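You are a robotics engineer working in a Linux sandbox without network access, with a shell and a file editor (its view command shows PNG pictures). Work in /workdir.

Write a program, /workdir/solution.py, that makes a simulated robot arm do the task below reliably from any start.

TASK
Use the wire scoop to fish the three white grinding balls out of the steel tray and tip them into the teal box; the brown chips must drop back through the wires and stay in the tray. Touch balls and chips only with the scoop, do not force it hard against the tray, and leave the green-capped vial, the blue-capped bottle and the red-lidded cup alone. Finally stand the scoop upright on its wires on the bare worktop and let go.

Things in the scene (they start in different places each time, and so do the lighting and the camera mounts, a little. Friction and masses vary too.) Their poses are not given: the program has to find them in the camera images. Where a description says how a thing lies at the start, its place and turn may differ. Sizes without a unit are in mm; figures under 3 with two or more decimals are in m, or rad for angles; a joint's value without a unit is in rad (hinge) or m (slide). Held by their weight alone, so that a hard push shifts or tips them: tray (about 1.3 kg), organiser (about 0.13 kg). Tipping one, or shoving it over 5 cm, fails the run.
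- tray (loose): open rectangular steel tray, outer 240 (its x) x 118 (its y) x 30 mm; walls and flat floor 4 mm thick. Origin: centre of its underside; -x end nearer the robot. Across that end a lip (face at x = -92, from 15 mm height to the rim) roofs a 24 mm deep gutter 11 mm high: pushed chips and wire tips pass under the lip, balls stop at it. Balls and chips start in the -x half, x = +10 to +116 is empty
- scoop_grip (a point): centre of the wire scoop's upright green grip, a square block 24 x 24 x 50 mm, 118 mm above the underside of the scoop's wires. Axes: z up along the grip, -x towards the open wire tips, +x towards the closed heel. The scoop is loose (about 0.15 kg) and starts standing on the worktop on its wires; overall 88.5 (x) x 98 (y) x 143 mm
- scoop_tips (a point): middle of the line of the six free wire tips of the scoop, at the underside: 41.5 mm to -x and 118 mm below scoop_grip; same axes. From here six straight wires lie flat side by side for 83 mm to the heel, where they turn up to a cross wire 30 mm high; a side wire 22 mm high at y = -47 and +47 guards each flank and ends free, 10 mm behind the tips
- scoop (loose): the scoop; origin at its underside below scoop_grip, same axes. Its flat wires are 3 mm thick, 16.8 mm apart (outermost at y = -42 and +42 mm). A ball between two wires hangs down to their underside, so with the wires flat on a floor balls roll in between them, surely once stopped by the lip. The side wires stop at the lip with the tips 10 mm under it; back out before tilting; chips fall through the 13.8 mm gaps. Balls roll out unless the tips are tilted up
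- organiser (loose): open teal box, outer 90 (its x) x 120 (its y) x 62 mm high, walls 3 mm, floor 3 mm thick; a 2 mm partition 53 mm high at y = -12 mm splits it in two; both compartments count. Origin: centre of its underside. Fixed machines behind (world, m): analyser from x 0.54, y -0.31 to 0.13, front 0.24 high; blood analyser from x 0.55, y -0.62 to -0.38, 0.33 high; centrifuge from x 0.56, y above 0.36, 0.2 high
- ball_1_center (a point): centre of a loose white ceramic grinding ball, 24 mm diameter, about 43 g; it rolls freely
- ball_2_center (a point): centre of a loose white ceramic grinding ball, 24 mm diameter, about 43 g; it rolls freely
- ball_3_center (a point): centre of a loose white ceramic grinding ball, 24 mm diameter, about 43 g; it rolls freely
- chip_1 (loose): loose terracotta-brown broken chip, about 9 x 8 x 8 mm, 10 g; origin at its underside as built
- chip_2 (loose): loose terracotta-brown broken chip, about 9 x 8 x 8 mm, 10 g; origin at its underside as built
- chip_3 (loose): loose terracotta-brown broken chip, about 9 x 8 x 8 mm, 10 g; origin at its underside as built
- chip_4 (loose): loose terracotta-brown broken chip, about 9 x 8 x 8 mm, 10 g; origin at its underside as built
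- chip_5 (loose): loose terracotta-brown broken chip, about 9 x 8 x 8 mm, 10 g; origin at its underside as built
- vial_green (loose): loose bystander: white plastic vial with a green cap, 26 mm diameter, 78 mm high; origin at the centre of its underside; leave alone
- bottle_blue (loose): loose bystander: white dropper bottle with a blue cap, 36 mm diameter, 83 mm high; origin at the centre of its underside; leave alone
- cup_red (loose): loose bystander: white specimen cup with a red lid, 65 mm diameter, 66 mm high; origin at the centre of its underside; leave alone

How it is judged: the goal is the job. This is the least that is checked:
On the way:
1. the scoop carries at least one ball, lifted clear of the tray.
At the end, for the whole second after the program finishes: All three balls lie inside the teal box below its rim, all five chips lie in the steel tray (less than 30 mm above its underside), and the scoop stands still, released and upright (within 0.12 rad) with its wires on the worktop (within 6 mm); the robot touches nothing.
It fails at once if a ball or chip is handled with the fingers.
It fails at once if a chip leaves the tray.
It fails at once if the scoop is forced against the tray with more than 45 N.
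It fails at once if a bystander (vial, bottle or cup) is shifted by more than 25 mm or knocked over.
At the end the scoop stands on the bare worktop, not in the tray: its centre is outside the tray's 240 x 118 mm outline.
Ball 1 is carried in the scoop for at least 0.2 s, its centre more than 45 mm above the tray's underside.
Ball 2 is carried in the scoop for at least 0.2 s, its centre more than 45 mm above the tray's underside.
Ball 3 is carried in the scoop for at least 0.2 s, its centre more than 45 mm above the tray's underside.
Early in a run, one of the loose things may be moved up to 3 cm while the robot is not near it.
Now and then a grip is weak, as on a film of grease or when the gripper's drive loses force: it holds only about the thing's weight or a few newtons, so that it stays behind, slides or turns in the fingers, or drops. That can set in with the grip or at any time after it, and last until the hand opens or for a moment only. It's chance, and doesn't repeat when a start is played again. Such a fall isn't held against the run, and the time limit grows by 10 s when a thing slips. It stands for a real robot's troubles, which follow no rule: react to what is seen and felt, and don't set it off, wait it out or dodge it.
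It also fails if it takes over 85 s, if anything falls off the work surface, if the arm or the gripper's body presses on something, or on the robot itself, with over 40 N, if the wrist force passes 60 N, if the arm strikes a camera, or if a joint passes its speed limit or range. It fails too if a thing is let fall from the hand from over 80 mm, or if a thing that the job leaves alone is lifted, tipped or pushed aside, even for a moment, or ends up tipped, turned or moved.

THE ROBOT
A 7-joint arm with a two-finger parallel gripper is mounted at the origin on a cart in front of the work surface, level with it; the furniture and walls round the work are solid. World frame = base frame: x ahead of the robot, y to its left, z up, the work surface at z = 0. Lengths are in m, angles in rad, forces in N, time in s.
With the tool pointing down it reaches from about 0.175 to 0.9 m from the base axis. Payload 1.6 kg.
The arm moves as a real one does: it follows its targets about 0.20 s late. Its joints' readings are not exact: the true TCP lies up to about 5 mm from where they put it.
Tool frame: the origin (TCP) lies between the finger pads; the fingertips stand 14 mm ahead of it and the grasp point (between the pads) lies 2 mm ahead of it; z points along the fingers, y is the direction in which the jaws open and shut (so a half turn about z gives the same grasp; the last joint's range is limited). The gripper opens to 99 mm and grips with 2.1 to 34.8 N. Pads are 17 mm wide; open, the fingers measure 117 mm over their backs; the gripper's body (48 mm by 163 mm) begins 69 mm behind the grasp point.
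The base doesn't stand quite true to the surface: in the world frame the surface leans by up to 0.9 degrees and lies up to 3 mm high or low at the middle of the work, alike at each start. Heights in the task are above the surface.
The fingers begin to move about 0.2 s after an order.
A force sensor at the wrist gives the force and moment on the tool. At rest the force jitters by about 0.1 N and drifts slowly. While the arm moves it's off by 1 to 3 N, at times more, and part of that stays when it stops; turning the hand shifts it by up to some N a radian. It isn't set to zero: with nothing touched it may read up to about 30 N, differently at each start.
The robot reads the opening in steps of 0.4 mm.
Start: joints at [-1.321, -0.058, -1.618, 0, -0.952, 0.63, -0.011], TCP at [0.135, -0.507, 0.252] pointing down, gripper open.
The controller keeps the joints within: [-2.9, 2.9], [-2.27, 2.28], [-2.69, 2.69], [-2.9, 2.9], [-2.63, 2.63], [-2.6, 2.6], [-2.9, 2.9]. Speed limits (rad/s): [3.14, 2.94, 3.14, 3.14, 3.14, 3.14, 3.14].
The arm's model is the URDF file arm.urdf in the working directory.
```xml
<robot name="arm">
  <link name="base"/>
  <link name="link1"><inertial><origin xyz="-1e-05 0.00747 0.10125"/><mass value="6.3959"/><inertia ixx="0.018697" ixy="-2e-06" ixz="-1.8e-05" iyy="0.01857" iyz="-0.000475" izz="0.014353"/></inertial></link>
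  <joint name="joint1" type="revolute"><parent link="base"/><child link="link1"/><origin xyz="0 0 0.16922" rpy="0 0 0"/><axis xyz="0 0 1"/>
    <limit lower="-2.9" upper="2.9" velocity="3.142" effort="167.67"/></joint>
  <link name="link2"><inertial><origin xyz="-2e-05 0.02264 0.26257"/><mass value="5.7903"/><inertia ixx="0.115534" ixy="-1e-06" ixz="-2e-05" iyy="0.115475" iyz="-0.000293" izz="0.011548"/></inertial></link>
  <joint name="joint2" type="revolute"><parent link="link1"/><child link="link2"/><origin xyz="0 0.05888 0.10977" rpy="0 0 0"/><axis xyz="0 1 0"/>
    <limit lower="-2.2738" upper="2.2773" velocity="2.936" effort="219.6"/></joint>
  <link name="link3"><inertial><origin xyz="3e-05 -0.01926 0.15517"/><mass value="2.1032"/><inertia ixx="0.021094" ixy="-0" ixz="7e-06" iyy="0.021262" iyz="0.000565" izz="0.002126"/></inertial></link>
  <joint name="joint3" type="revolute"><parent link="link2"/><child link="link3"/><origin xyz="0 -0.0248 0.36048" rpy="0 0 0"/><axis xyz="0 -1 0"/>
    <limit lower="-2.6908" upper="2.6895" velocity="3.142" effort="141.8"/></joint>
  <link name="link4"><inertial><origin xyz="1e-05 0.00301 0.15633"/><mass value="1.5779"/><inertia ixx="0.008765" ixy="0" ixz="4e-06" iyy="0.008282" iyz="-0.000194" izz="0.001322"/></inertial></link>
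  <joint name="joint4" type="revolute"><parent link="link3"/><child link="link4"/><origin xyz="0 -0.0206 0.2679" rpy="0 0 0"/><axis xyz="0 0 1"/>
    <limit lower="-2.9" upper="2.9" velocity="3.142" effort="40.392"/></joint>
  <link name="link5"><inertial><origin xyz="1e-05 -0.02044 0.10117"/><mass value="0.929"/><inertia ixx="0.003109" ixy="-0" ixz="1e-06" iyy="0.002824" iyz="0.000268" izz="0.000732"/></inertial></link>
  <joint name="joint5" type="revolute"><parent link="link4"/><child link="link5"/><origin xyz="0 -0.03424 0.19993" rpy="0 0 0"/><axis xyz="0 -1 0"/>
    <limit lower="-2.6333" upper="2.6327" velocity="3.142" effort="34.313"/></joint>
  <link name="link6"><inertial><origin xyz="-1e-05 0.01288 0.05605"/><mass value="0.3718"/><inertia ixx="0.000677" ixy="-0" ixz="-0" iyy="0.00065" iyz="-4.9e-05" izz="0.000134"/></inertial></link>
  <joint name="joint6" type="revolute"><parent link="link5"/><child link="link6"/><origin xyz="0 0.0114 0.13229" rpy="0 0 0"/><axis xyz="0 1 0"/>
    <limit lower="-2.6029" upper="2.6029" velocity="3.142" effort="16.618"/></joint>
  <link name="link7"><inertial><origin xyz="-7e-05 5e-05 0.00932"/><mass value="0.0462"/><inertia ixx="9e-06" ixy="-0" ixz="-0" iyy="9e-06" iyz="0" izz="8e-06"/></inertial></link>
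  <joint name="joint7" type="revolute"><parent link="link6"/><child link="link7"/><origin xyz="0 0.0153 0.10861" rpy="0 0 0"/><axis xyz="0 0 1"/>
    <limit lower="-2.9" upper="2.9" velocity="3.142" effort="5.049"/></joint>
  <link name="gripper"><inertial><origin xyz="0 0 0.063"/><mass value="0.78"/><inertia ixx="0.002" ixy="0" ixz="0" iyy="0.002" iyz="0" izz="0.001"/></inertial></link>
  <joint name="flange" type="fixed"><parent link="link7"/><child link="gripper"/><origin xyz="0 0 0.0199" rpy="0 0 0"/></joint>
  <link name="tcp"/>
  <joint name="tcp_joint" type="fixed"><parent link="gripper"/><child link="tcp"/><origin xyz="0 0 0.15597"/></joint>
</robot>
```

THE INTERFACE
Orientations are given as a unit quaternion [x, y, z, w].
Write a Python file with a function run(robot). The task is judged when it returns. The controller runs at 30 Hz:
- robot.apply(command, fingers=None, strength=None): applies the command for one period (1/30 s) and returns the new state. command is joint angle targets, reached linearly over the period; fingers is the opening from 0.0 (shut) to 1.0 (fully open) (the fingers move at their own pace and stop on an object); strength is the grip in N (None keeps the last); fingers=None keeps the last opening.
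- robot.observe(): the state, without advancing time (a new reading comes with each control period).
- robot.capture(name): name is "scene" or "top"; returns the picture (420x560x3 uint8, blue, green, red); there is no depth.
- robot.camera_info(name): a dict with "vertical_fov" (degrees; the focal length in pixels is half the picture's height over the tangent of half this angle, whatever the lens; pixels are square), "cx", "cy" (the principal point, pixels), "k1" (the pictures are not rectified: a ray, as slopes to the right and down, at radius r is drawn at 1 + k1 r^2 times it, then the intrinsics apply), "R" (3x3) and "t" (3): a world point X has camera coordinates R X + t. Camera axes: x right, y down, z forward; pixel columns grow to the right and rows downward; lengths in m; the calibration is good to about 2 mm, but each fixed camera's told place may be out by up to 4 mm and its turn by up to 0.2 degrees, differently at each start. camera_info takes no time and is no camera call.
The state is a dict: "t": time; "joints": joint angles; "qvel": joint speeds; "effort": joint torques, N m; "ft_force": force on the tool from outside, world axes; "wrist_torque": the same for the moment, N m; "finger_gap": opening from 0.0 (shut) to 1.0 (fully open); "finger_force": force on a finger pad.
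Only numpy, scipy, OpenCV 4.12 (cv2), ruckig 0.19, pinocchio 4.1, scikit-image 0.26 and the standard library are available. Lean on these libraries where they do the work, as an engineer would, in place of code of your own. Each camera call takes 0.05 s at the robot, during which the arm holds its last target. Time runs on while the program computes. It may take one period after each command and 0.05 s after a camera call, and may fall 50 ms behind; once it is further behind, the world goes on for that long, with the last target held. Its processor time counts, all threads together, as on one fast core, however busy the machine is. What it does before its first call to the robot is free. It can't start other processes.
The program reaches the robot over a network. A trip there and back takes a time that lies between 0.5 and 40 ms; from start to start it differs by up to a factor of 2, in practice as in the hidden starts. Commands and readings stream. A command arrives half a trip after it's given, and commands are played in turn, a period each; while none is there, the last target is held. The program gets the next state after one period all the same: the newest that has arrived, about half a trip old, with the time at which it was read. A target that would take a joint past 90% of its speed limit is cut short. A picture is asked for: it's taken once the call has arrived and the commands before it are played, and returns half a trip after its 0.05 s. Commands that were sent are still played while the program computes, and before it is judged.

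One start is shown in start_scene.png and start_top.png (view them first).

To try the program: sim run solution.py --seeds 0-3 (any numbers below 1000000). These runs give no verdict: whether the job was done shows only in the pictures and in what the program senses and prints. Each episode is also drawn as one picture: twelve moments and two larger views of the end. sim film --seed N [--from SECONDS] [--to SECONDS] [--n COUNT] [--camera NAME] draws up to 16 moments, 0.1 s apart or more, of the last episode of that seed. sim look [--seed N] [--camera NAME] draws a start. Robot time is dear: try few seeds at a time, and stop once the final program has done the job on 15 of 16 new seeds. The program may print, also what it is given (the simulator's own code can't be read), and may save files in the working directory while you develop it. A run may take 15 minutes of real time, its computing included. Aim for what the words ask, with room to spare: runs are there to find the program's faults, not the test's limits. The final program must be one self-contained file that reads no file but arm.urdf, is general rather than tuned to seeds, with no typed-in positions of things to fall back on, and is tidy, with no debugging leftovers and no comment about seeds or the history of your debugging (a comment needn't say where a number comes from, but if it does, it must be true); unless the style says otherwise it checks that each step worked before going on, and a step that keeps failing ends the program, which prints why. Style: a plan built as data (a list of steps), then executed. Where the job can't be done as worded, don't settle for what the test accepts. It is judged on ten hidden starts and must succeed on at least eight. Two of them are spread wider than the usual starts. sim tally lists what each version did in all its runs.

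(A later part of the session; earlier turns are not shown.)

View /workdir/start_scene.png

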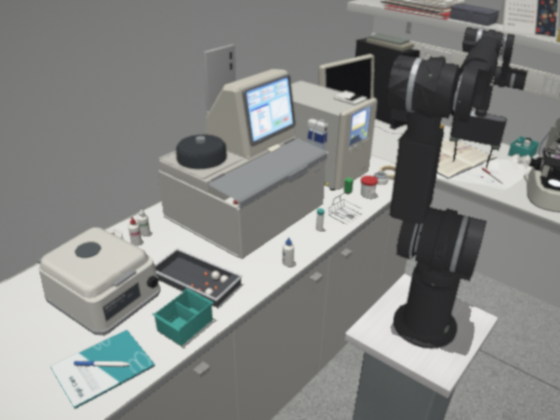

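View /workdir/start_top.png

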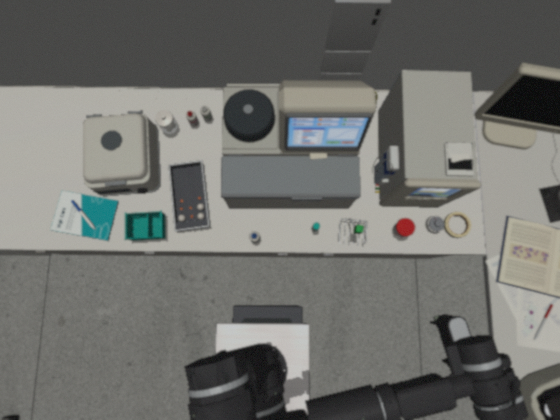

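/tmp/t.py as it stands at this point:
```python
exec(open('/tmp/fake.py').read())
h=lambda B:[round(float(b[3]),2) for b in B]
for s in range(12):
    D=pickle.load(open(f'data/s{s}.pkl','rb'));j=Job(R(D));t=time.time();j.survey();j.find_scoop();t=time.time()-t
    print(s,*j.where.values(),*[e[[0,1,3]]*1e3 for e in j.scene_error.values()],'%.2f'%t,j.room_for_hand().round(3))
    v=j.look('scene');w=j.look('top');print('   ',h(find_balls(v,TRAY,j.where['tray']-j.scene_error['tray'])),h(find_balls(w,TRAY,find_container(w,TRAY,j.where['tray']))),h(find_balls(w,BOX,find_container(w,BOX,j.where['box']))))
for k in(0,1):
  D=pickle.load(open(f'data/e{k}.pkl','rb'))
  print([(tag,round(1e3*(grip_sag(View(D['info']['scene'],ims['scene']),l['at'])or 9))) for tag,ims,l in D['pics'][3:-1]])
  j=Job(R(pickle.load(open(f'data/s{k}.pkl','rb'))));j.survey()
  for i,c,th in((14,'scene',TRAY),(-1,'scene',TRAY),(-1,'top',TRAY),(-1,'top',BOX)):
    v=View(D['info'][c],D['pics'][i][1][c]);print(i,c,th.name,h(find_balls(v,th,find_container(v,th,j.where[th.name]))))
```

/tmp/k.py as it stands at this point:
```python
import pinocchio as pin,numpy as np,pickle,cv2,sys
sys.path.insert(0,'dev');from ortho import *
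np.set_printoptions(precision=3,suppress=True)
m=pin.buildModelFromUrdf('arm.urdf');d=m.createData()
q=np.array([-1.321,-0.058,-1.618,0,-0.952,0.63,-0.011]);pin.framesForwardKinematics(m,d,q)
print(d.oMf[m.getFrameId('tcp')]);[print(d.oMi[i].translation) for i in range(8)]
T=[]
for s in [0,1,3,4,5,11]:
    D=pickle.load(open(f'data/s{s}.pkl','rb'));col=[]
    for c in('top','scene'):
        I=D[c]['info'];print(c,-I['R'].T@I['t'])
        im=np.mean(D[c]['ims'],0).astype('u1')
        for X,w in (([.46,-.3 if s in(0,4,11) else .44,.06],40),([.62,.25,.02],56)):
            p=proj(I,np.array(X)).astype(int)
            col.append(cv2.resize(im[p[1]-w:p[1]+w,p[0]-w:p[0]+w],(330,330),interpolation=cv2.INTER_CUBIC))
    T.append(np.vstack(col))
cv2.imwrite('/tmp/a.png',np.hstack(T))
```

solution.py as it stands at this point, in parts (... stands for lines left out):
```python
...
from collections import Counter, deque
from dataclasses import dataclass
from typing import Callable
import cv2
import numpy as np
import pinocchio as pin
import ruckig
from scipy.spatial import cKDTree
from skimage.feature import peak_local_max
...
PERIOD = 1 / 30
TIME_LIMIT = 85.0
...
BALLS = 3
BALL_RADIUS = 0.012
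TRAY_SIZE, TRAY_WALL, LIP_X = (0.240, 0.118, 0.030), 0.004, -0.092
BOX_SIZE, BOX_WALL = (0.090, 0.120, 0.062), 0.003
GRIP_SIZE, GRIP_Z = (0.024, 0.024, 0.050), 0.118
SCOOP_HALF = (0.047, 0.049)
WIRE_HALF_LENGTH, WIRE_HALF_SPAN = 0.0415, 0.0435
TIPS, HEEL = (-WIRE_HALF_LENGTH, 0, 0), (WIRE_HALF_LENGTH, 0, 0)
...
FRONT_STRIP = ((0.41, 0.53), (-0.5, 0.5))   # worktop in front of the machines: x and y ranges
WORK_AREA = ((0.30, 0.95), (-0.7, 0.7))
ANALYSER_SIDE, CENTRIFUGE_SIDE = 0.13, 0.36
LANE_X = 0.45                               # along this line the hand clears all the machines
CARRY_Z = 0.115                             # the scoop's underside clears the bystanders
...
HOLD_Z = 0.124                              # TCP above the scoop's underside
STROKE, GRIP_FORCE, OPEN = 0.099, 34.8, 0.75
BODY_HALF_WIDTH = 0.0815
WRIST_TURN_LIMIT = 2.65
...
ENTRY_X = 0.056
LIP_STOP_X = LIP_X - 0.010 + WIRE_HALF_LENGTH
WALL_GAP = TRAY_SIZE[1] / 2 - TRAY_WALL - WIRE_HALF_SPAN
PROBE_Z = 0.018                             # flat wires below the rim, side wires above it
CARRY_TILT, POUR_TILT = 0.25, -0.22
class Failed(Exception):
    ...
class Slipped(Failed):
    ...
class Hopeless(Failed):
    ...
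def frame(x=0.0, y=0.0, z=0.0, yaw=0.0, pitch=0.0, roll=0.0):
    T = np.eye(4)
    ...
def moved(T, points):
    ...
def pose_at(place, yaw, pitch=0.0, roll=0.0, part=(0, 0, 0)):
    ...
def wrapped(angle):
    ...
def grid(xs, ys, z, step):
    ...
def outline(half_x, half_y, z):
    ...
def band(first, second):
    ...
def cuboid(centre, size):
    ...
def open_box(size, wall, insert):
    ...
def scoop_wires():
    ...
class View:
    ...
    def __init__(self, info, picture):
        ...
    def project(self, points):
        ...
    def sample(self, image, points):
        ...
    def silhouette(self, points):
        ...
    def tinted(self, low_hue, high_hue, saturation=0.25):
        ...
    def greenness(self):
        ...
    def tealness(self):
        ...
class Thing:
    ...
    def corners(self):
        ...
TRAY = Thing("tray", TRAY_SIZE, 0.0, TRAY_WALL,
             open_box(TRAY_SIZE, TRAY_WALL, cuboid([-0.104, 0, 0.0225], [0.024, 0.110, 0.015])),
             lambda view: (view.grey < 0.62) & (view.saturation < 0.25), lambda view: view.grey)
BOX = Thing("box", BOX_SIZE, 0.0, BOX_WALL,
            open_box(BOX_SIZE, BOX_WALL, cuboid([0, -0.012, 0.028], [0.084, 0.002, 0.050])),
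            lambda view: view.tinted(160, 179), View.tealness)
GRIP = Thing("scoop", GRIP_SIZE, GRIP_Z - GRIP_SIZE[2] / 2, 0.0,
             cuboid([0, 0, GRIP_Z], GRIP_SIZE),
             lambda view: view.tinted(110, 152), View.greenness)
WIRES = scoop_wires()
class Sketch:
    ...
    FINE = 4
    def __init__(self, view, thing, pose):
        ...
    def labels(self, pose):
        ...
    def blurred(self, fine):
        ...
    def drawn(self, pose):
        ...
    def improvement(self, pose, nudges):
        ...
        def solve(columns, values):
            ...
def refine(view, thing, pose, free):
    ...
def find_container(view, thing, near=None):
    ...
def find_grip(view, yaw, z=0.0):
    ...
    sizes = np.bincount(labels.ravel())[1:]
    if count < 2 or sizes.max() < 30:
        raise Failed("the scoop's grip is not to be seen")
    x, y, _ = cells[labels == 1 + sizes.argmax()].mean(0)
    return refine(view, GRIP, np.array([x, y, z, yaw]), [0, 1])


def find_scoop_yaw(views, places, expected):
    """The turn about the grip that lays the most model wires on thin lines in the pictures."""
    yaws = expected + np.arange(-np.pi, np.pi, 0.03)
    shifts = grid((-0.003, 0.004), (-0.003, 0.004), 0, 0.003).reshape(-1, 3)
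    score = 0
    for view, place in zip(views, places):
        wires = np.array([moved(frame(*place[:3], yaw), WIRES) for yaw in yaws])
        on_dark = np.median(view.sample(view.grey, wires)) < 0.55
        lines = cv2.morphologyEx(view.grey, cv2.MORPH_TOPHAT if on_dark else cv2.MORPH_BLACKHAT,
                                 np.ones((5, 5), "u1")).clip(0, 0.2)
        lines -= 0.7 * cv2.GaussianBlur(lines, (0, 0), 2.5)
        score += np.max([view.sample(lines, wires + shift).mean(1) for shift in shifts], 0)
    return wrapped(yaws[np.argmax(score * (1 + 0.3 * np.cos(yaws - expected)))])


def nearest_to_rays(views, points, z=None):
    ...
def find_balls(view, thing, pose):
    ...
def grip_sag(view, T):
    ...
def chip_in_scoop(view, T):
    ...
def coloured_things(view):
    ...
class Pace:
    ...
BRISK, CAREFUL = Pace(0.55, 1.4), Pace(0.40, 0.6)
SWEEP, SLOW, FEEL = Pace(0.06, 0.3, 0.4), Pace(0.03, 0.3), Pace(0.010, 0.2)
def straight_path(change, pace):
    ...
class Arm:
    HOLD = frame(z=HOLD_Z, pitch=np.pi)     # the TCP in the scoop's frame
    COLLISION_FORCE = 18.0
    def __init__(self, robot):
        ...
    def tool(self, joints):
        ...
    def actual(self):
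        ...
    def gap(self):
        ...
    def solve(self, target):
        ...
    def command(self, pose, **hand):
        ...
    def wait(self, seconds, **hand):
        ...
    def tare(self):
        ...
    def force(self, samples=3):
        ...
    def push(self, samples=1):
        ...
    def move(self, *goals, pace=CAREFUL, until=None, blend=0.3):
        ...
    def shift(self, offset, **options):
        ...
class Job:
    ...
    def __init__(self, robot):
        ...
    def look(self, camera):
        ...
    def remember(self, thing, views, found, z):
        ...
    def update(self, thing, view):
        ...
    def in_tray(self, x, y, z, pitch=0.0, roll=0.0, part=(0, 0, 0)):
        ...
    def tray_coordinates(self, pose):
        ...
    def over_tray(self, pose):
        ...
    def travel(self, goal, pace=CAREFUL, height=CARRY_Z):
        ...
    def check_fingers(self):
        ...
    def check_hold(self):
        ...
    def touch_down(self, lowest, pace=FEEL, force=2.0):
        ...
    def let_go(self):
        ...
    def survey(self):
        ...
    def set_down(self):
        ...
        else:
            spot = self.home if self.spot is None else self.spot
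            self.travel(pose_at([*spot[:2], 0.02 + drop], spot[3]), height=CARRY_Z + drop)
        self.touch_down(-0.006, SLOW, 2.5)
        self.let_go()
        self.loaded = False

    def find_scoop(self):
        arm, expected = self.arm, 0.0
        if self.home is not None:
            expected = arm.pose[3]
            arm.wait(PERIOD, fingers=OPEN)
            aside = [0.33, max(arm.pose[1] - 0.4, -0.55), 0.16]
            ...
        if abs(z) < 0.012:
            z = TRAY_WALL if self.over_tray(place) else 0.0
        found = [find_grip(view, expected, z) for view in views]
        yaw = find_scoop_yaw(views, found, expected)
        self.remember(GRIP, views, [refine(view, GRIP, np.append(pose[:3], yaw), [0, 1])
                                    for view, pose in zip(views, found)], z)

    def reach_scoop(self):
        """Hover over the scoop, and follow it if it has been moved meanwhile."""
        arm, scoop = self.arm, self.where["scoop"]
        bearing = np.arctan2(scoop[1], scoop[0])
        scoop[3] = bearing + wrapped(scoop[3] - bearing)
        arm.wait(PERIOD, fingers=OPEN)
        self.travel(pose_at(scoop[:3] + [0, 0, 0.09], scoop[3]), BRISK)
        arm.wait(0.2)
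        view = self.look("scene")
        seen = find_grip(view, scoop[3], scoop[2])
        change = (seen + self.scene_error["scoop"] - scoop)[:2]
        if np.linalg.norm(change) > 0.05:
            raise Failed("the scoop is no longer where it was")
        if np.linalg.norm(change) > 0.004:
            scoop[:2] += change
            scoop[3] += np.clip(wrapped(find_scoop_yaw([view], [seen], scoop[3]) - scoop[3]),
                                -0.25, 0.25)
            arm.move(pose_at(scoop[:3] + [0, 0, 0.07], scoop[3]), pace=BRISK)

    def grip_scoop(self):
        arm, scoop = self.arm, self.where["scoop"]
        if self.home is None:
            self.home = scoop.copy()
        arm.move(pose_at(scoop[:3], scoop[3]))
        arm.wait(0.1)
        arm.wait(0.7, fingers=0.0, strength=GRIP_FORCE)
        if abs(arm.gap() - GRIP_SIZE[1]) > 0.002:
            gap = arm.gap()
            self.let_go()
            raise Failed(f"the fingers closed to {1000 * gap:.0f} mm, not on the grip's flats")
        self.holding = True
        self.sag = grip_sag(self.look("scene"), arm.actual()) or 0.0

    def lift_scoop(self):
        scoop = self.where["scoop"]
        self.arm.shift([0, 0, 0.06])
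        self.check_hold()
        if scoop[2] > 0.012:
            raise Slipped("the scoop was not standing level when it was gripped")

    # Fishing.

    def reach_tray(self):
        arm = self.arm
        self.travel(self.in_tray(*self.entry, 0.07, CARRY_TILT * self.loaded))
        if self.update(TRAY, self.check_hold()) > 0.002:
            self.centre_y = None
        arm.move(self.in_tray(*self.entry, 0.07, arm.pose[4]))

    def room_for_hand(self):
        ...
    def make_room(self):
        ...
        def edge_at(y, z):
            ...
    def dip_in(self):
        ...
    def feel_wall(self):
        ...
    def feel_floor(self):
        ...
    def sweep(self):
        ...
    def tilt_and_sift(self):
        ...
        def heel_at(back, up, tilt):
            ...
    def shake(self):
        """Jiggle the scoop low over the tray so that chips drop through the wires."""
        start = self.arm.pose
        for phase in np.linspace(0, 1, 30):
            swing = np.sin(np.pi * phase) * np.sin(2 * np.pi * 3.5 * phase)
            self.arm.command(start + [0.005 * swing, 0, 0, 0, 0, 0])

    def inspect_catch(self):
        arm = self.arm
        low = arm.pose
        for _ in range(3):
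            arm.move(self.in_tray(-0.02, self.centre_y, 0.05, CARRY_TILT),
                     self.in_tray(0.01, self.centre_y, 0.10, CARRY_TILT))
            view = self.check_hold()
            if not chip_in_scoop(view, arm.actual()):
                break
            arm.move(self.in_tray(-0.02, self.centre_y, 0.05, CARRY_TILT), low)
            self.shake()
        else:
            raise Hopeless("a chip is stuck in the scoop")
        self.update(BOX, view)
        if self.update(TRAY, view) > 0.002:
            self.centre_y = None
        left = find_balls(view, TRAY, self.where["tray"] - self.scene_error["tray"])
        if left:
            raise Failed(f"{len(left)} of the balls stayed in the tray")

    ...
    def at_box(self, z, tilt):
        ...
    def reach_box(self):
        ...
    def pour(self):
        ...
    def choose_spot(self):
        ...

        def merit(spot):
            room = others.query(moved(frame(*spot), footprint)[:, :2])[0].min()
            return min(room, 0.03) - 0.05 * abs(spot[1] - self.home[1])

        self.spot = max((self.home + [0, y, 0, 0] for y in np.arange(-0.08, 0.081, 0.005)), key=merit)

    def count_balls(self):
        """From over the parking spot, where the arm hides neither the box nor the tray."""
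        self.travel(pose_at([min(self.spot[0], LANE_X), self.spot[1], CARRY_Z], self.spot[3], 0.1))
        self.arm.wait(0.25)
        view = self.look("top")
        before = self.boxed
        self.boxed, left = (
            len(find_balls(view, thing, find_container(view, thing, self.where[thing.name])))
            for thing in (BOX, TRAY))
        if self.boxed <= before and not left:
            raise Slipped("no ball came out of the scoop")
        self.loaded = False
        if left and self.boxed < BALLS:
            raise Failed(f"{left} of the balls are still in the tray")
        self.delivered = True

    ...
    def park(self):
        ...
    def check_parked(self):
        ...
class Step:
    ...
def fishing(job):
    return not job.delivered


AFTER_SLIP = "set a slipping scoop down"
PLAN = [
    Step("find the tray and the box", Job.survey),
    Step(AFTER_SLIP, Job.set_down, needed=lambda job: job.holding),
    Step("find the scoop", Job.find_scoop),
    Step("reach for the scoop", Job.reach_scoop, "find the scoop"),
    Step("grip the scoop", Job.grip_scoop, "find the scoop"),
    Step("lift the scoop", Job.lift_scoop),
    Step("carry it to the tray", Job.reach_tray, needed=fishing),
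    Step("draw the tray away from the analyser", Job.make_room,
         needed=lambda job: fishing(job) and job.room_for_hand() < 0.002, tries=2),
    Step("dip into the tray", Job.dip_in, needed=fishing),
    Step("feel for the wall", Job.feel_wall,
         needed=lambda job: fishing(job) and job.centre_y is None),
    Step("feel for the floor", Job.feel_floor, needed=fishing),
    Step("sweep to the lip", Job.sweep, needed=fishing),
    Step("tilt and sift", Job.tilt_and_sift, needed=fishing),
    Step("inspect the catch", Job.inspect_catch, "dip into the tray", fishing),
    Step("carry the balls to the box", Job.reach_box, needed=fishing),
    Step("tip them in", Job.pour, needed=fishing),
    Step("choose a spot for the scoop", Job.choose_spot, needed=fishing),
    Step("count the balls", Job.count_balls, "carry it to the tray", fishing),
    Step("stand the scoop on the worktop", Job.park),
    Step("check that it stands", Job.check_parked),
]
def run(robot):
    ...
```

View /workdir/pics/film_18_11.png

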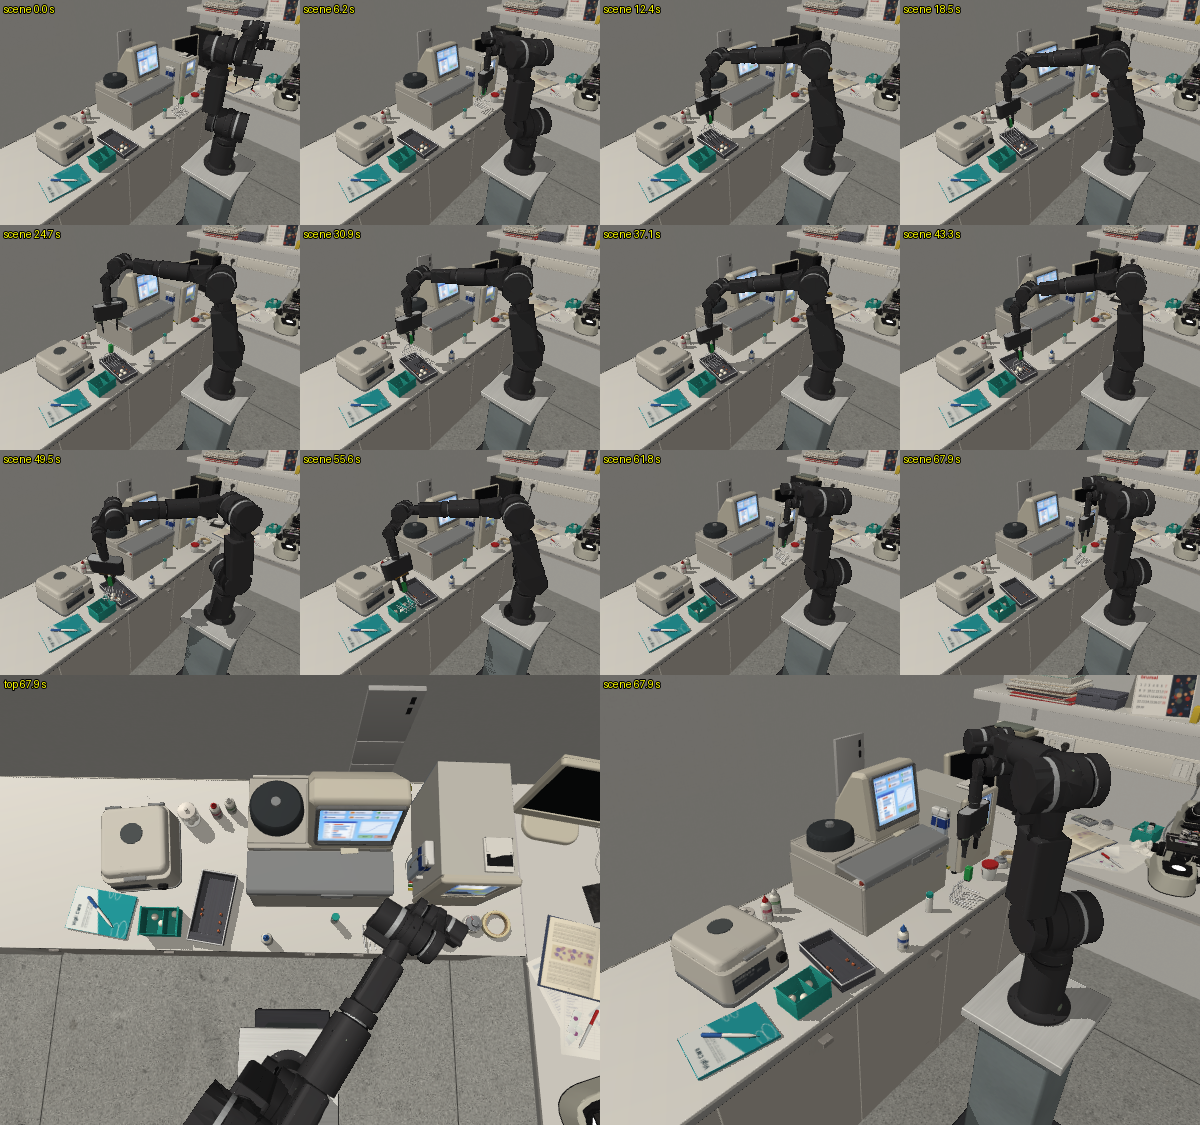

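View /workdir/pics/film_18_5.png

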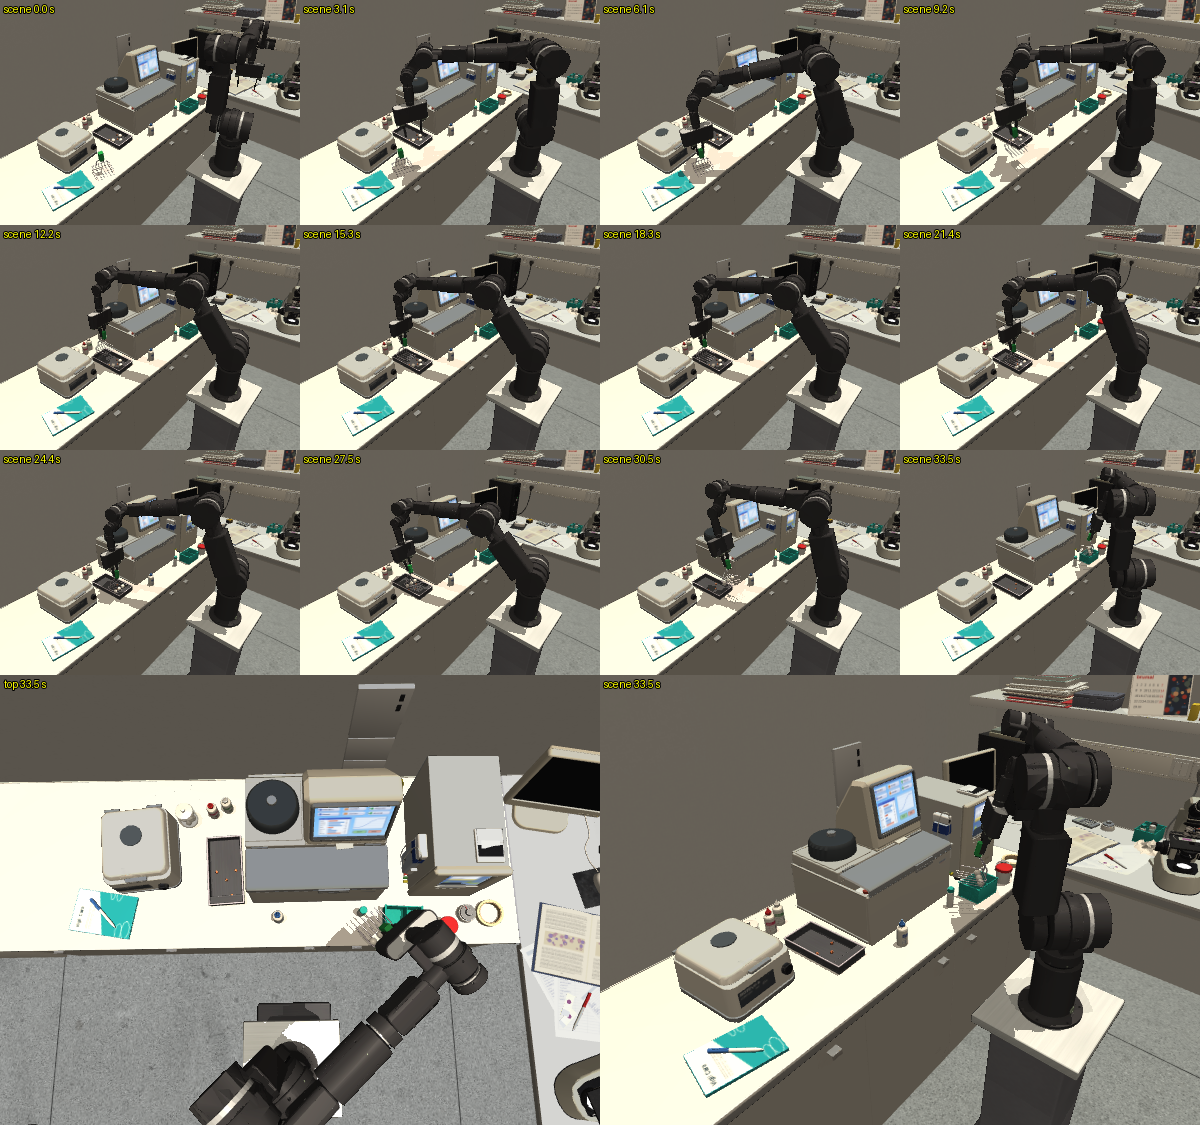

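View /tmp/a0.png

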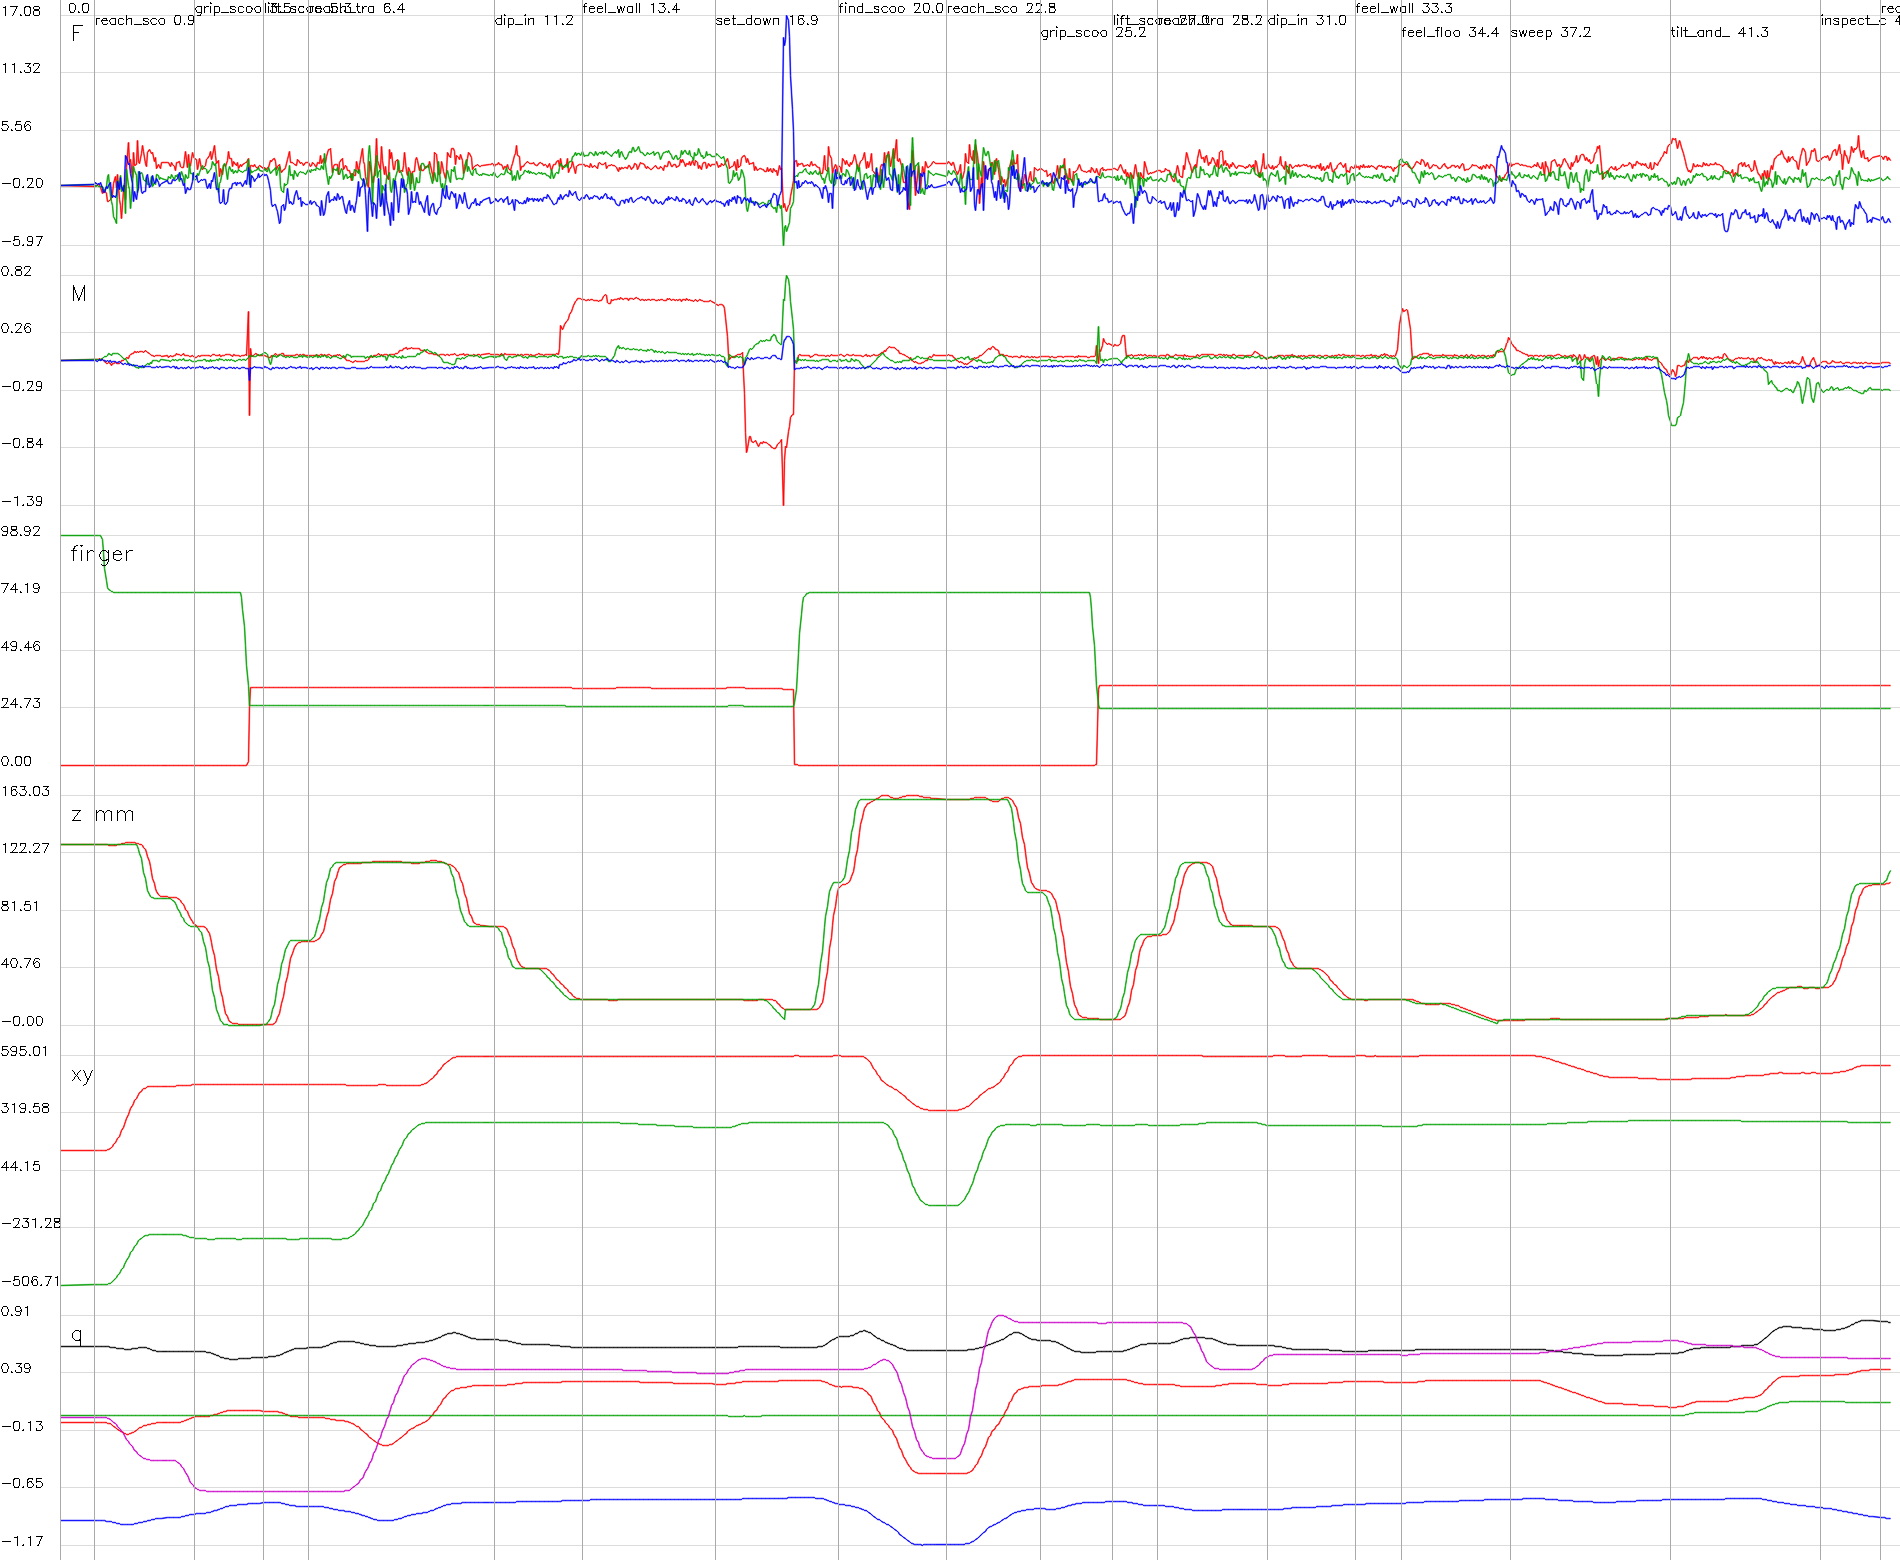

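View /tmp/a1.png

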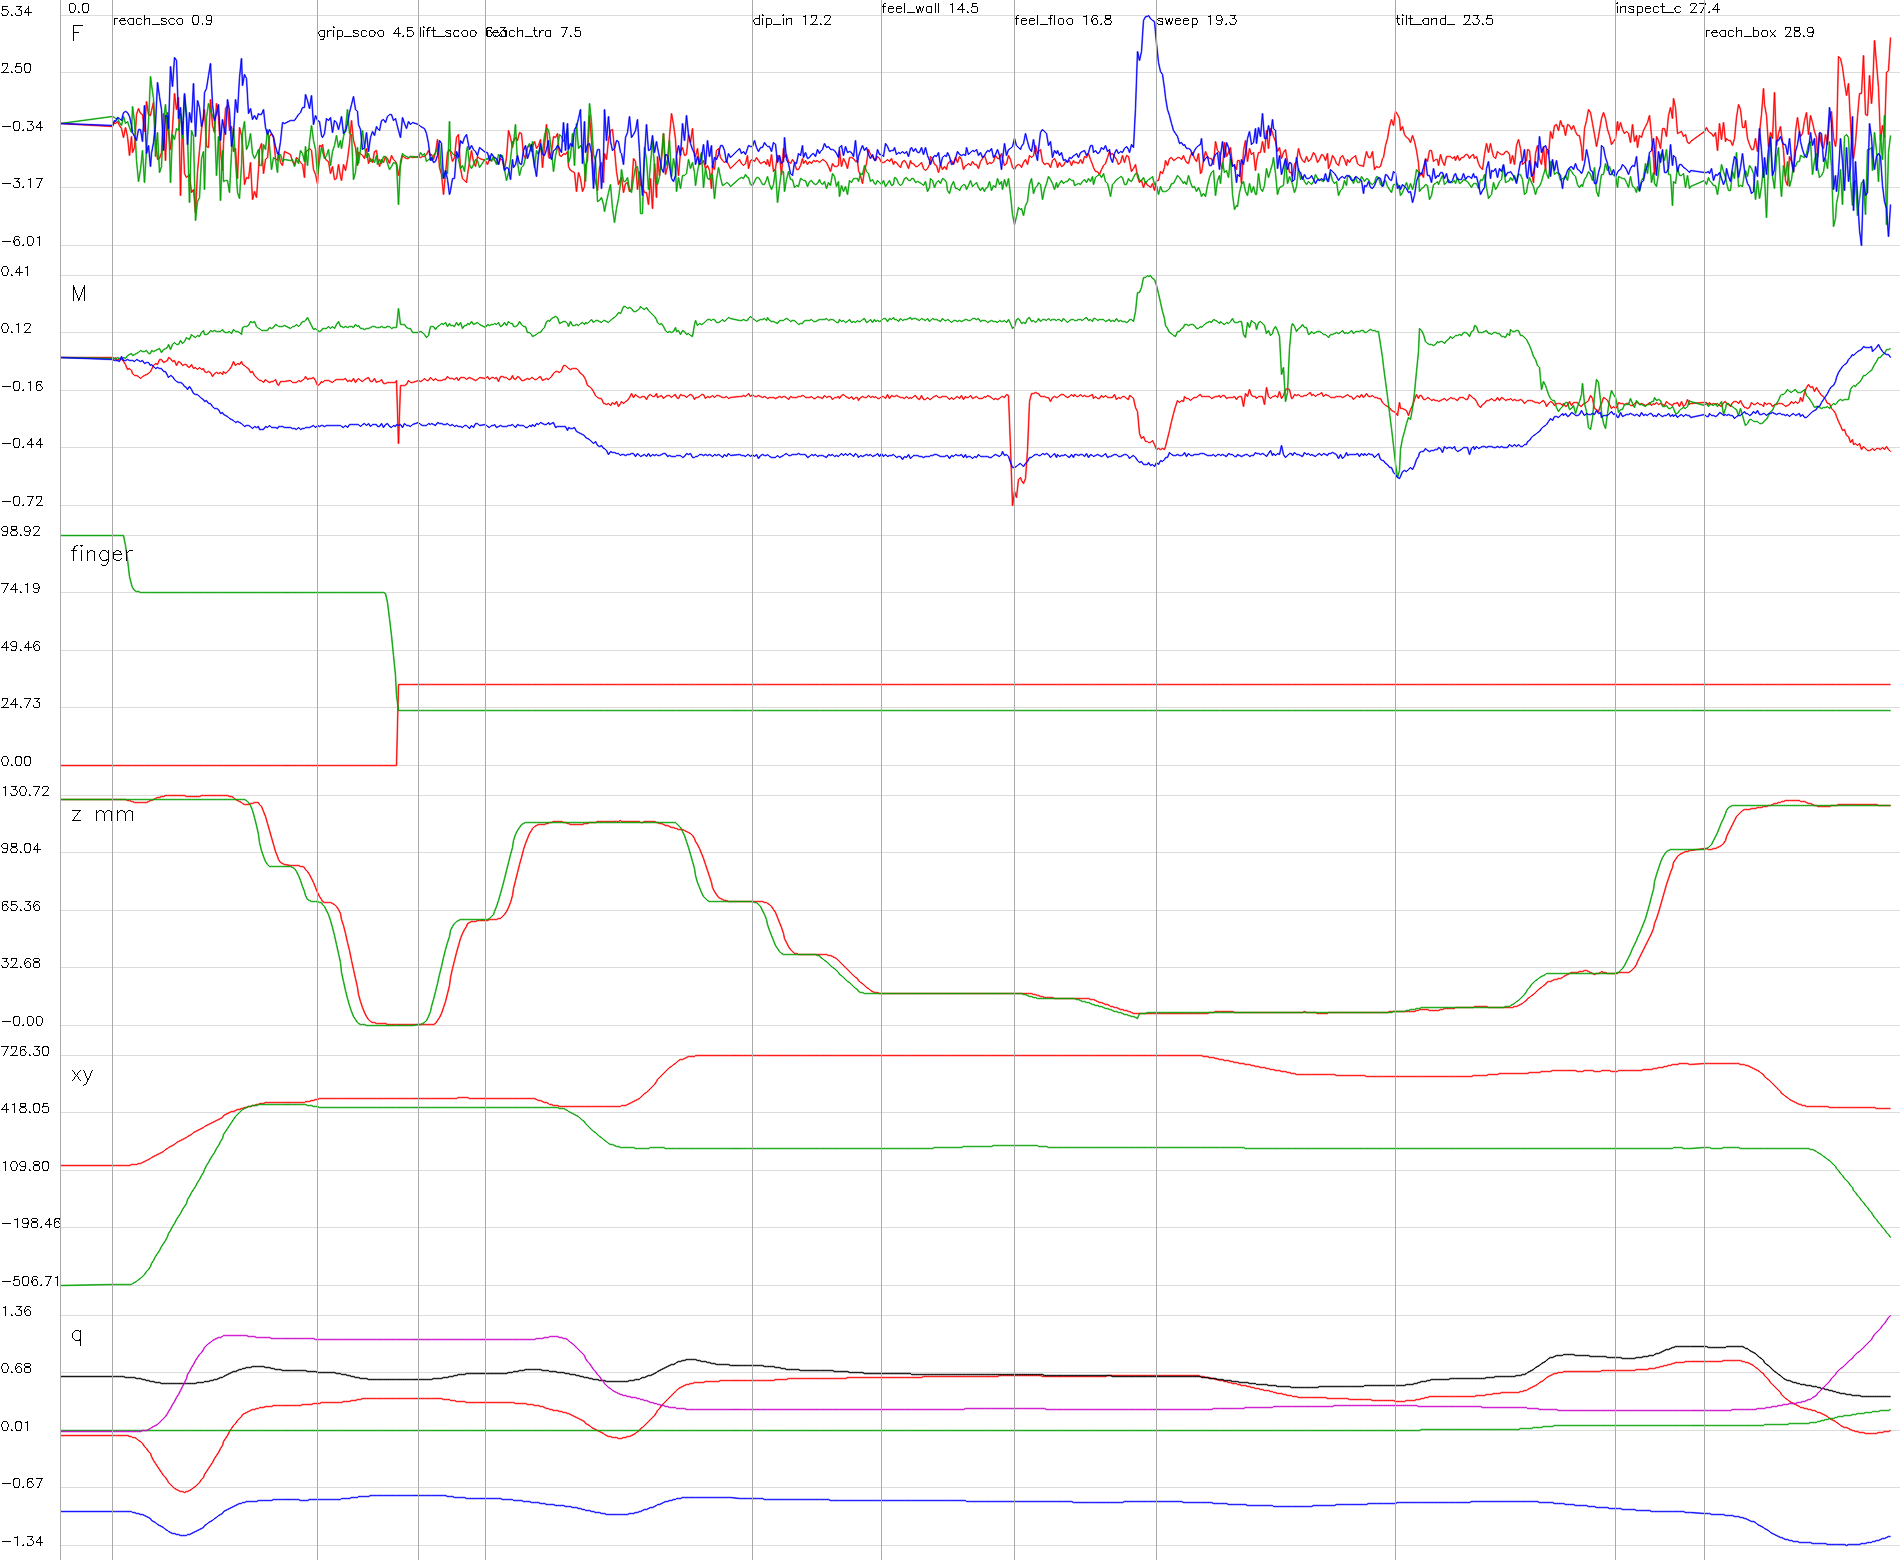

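```bash
cd /workdir; cat > dev/pics.py <<'E'
exec(open('/tmp/fake.py').read())
def show(f,sel,out):
    D=pickle.load(open(f,'rb'));T=[]
    for i,(tag,c,im,at,t,wh,er) in enumerate(D['pics']):
        for stag,sc,name in sel:
            if tag==stag and c==sc:
                v=View(D['info'][c],im);W=D['pics'][min(i+2,len(D['pics'])-1)][5]
                X=at[:3,3]+[0,0,.06] if name=='hand' else W[name][:3]+[0,0,.05 if name=='scoop' else .02]
                o,_=crop(v,im,X,42,4.4);cv2.putText(o,'%s %.1f'%(tag,t),(3,16),0,.55,(0,0,255),2);T.append(o)
    while len(T)%5:T.append(T[0]*0)
    return np.vstack([np.hstack(T[i:i+5]) for i in range(0,len(T),5)])
E
cat > /tmp/t3.py <<'E'
exec(open('dev/pics.py').read())
a=show('data/tr_303595368.pkl',[('find_scoop','scene','scoop'),('find_scoop','top','scoop'),('reach_scoop','scene','hand'),('grip_scoop','scene','hand'),('reach_tray','scene','hand'),('count_balls','top','box')],0)
b=show('data/tr_251380958.pkl',[('survey','scene','box'),('inspect_catch','scene','box'),('inspect_catch','scene','hand'),('reach_scoop','scene','scoop')],0)
cv2.imwrite('/tmp/a.png',np.vstack([a,b]))
for f in('267434067','267281222','251380958','303595368'):
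    D=pickle.load(open(f'data/tr_{f}.pkl','rb'));print(f,sorted({(l['tag'],round(l['finger_gap']*99,1)) for l in D['log'] if l['tag'] in('lift_scoop','sweep','pour')}),D['pics'][4][5]['scoop'],D['pics'][5][5]['scoop'])
E
python3 /tmp/t3.py
```

View /tmp/a.png

```text
267434067 [('lift_scoop', 23.9), ('pour', 23.9), ('sweep', 23.9)] [ 0.4454 -0.2628  0.     -0.0816] [ 0.4474 -0.2669  0.     -0.1032]
267281222 [('lift_scoop', 23.9), ('pour', 23.9), ('sweep', 23.9)] [ 0.4599 -0.4064  0.     -0.2016] [ 0.4599 -0.4064  0.     -0.2016]
251380958 [('lift_scoop', 23.6), ('sweep', 23.6)] [ 0.4723  0.46    0.     -0.3216] [ 0.4949  0.445   0.     -0.3432]
303595368 [('lift_scoop', 24.3), ('lift_scoop', 25.5), ('pour', 23.9), ('pour', 24.3), ('sweep', 24.3)] [ 0.4459 -0.2637  0.     -0.1416] [ 0.4534 -0.2861  0.      0.1084]
```

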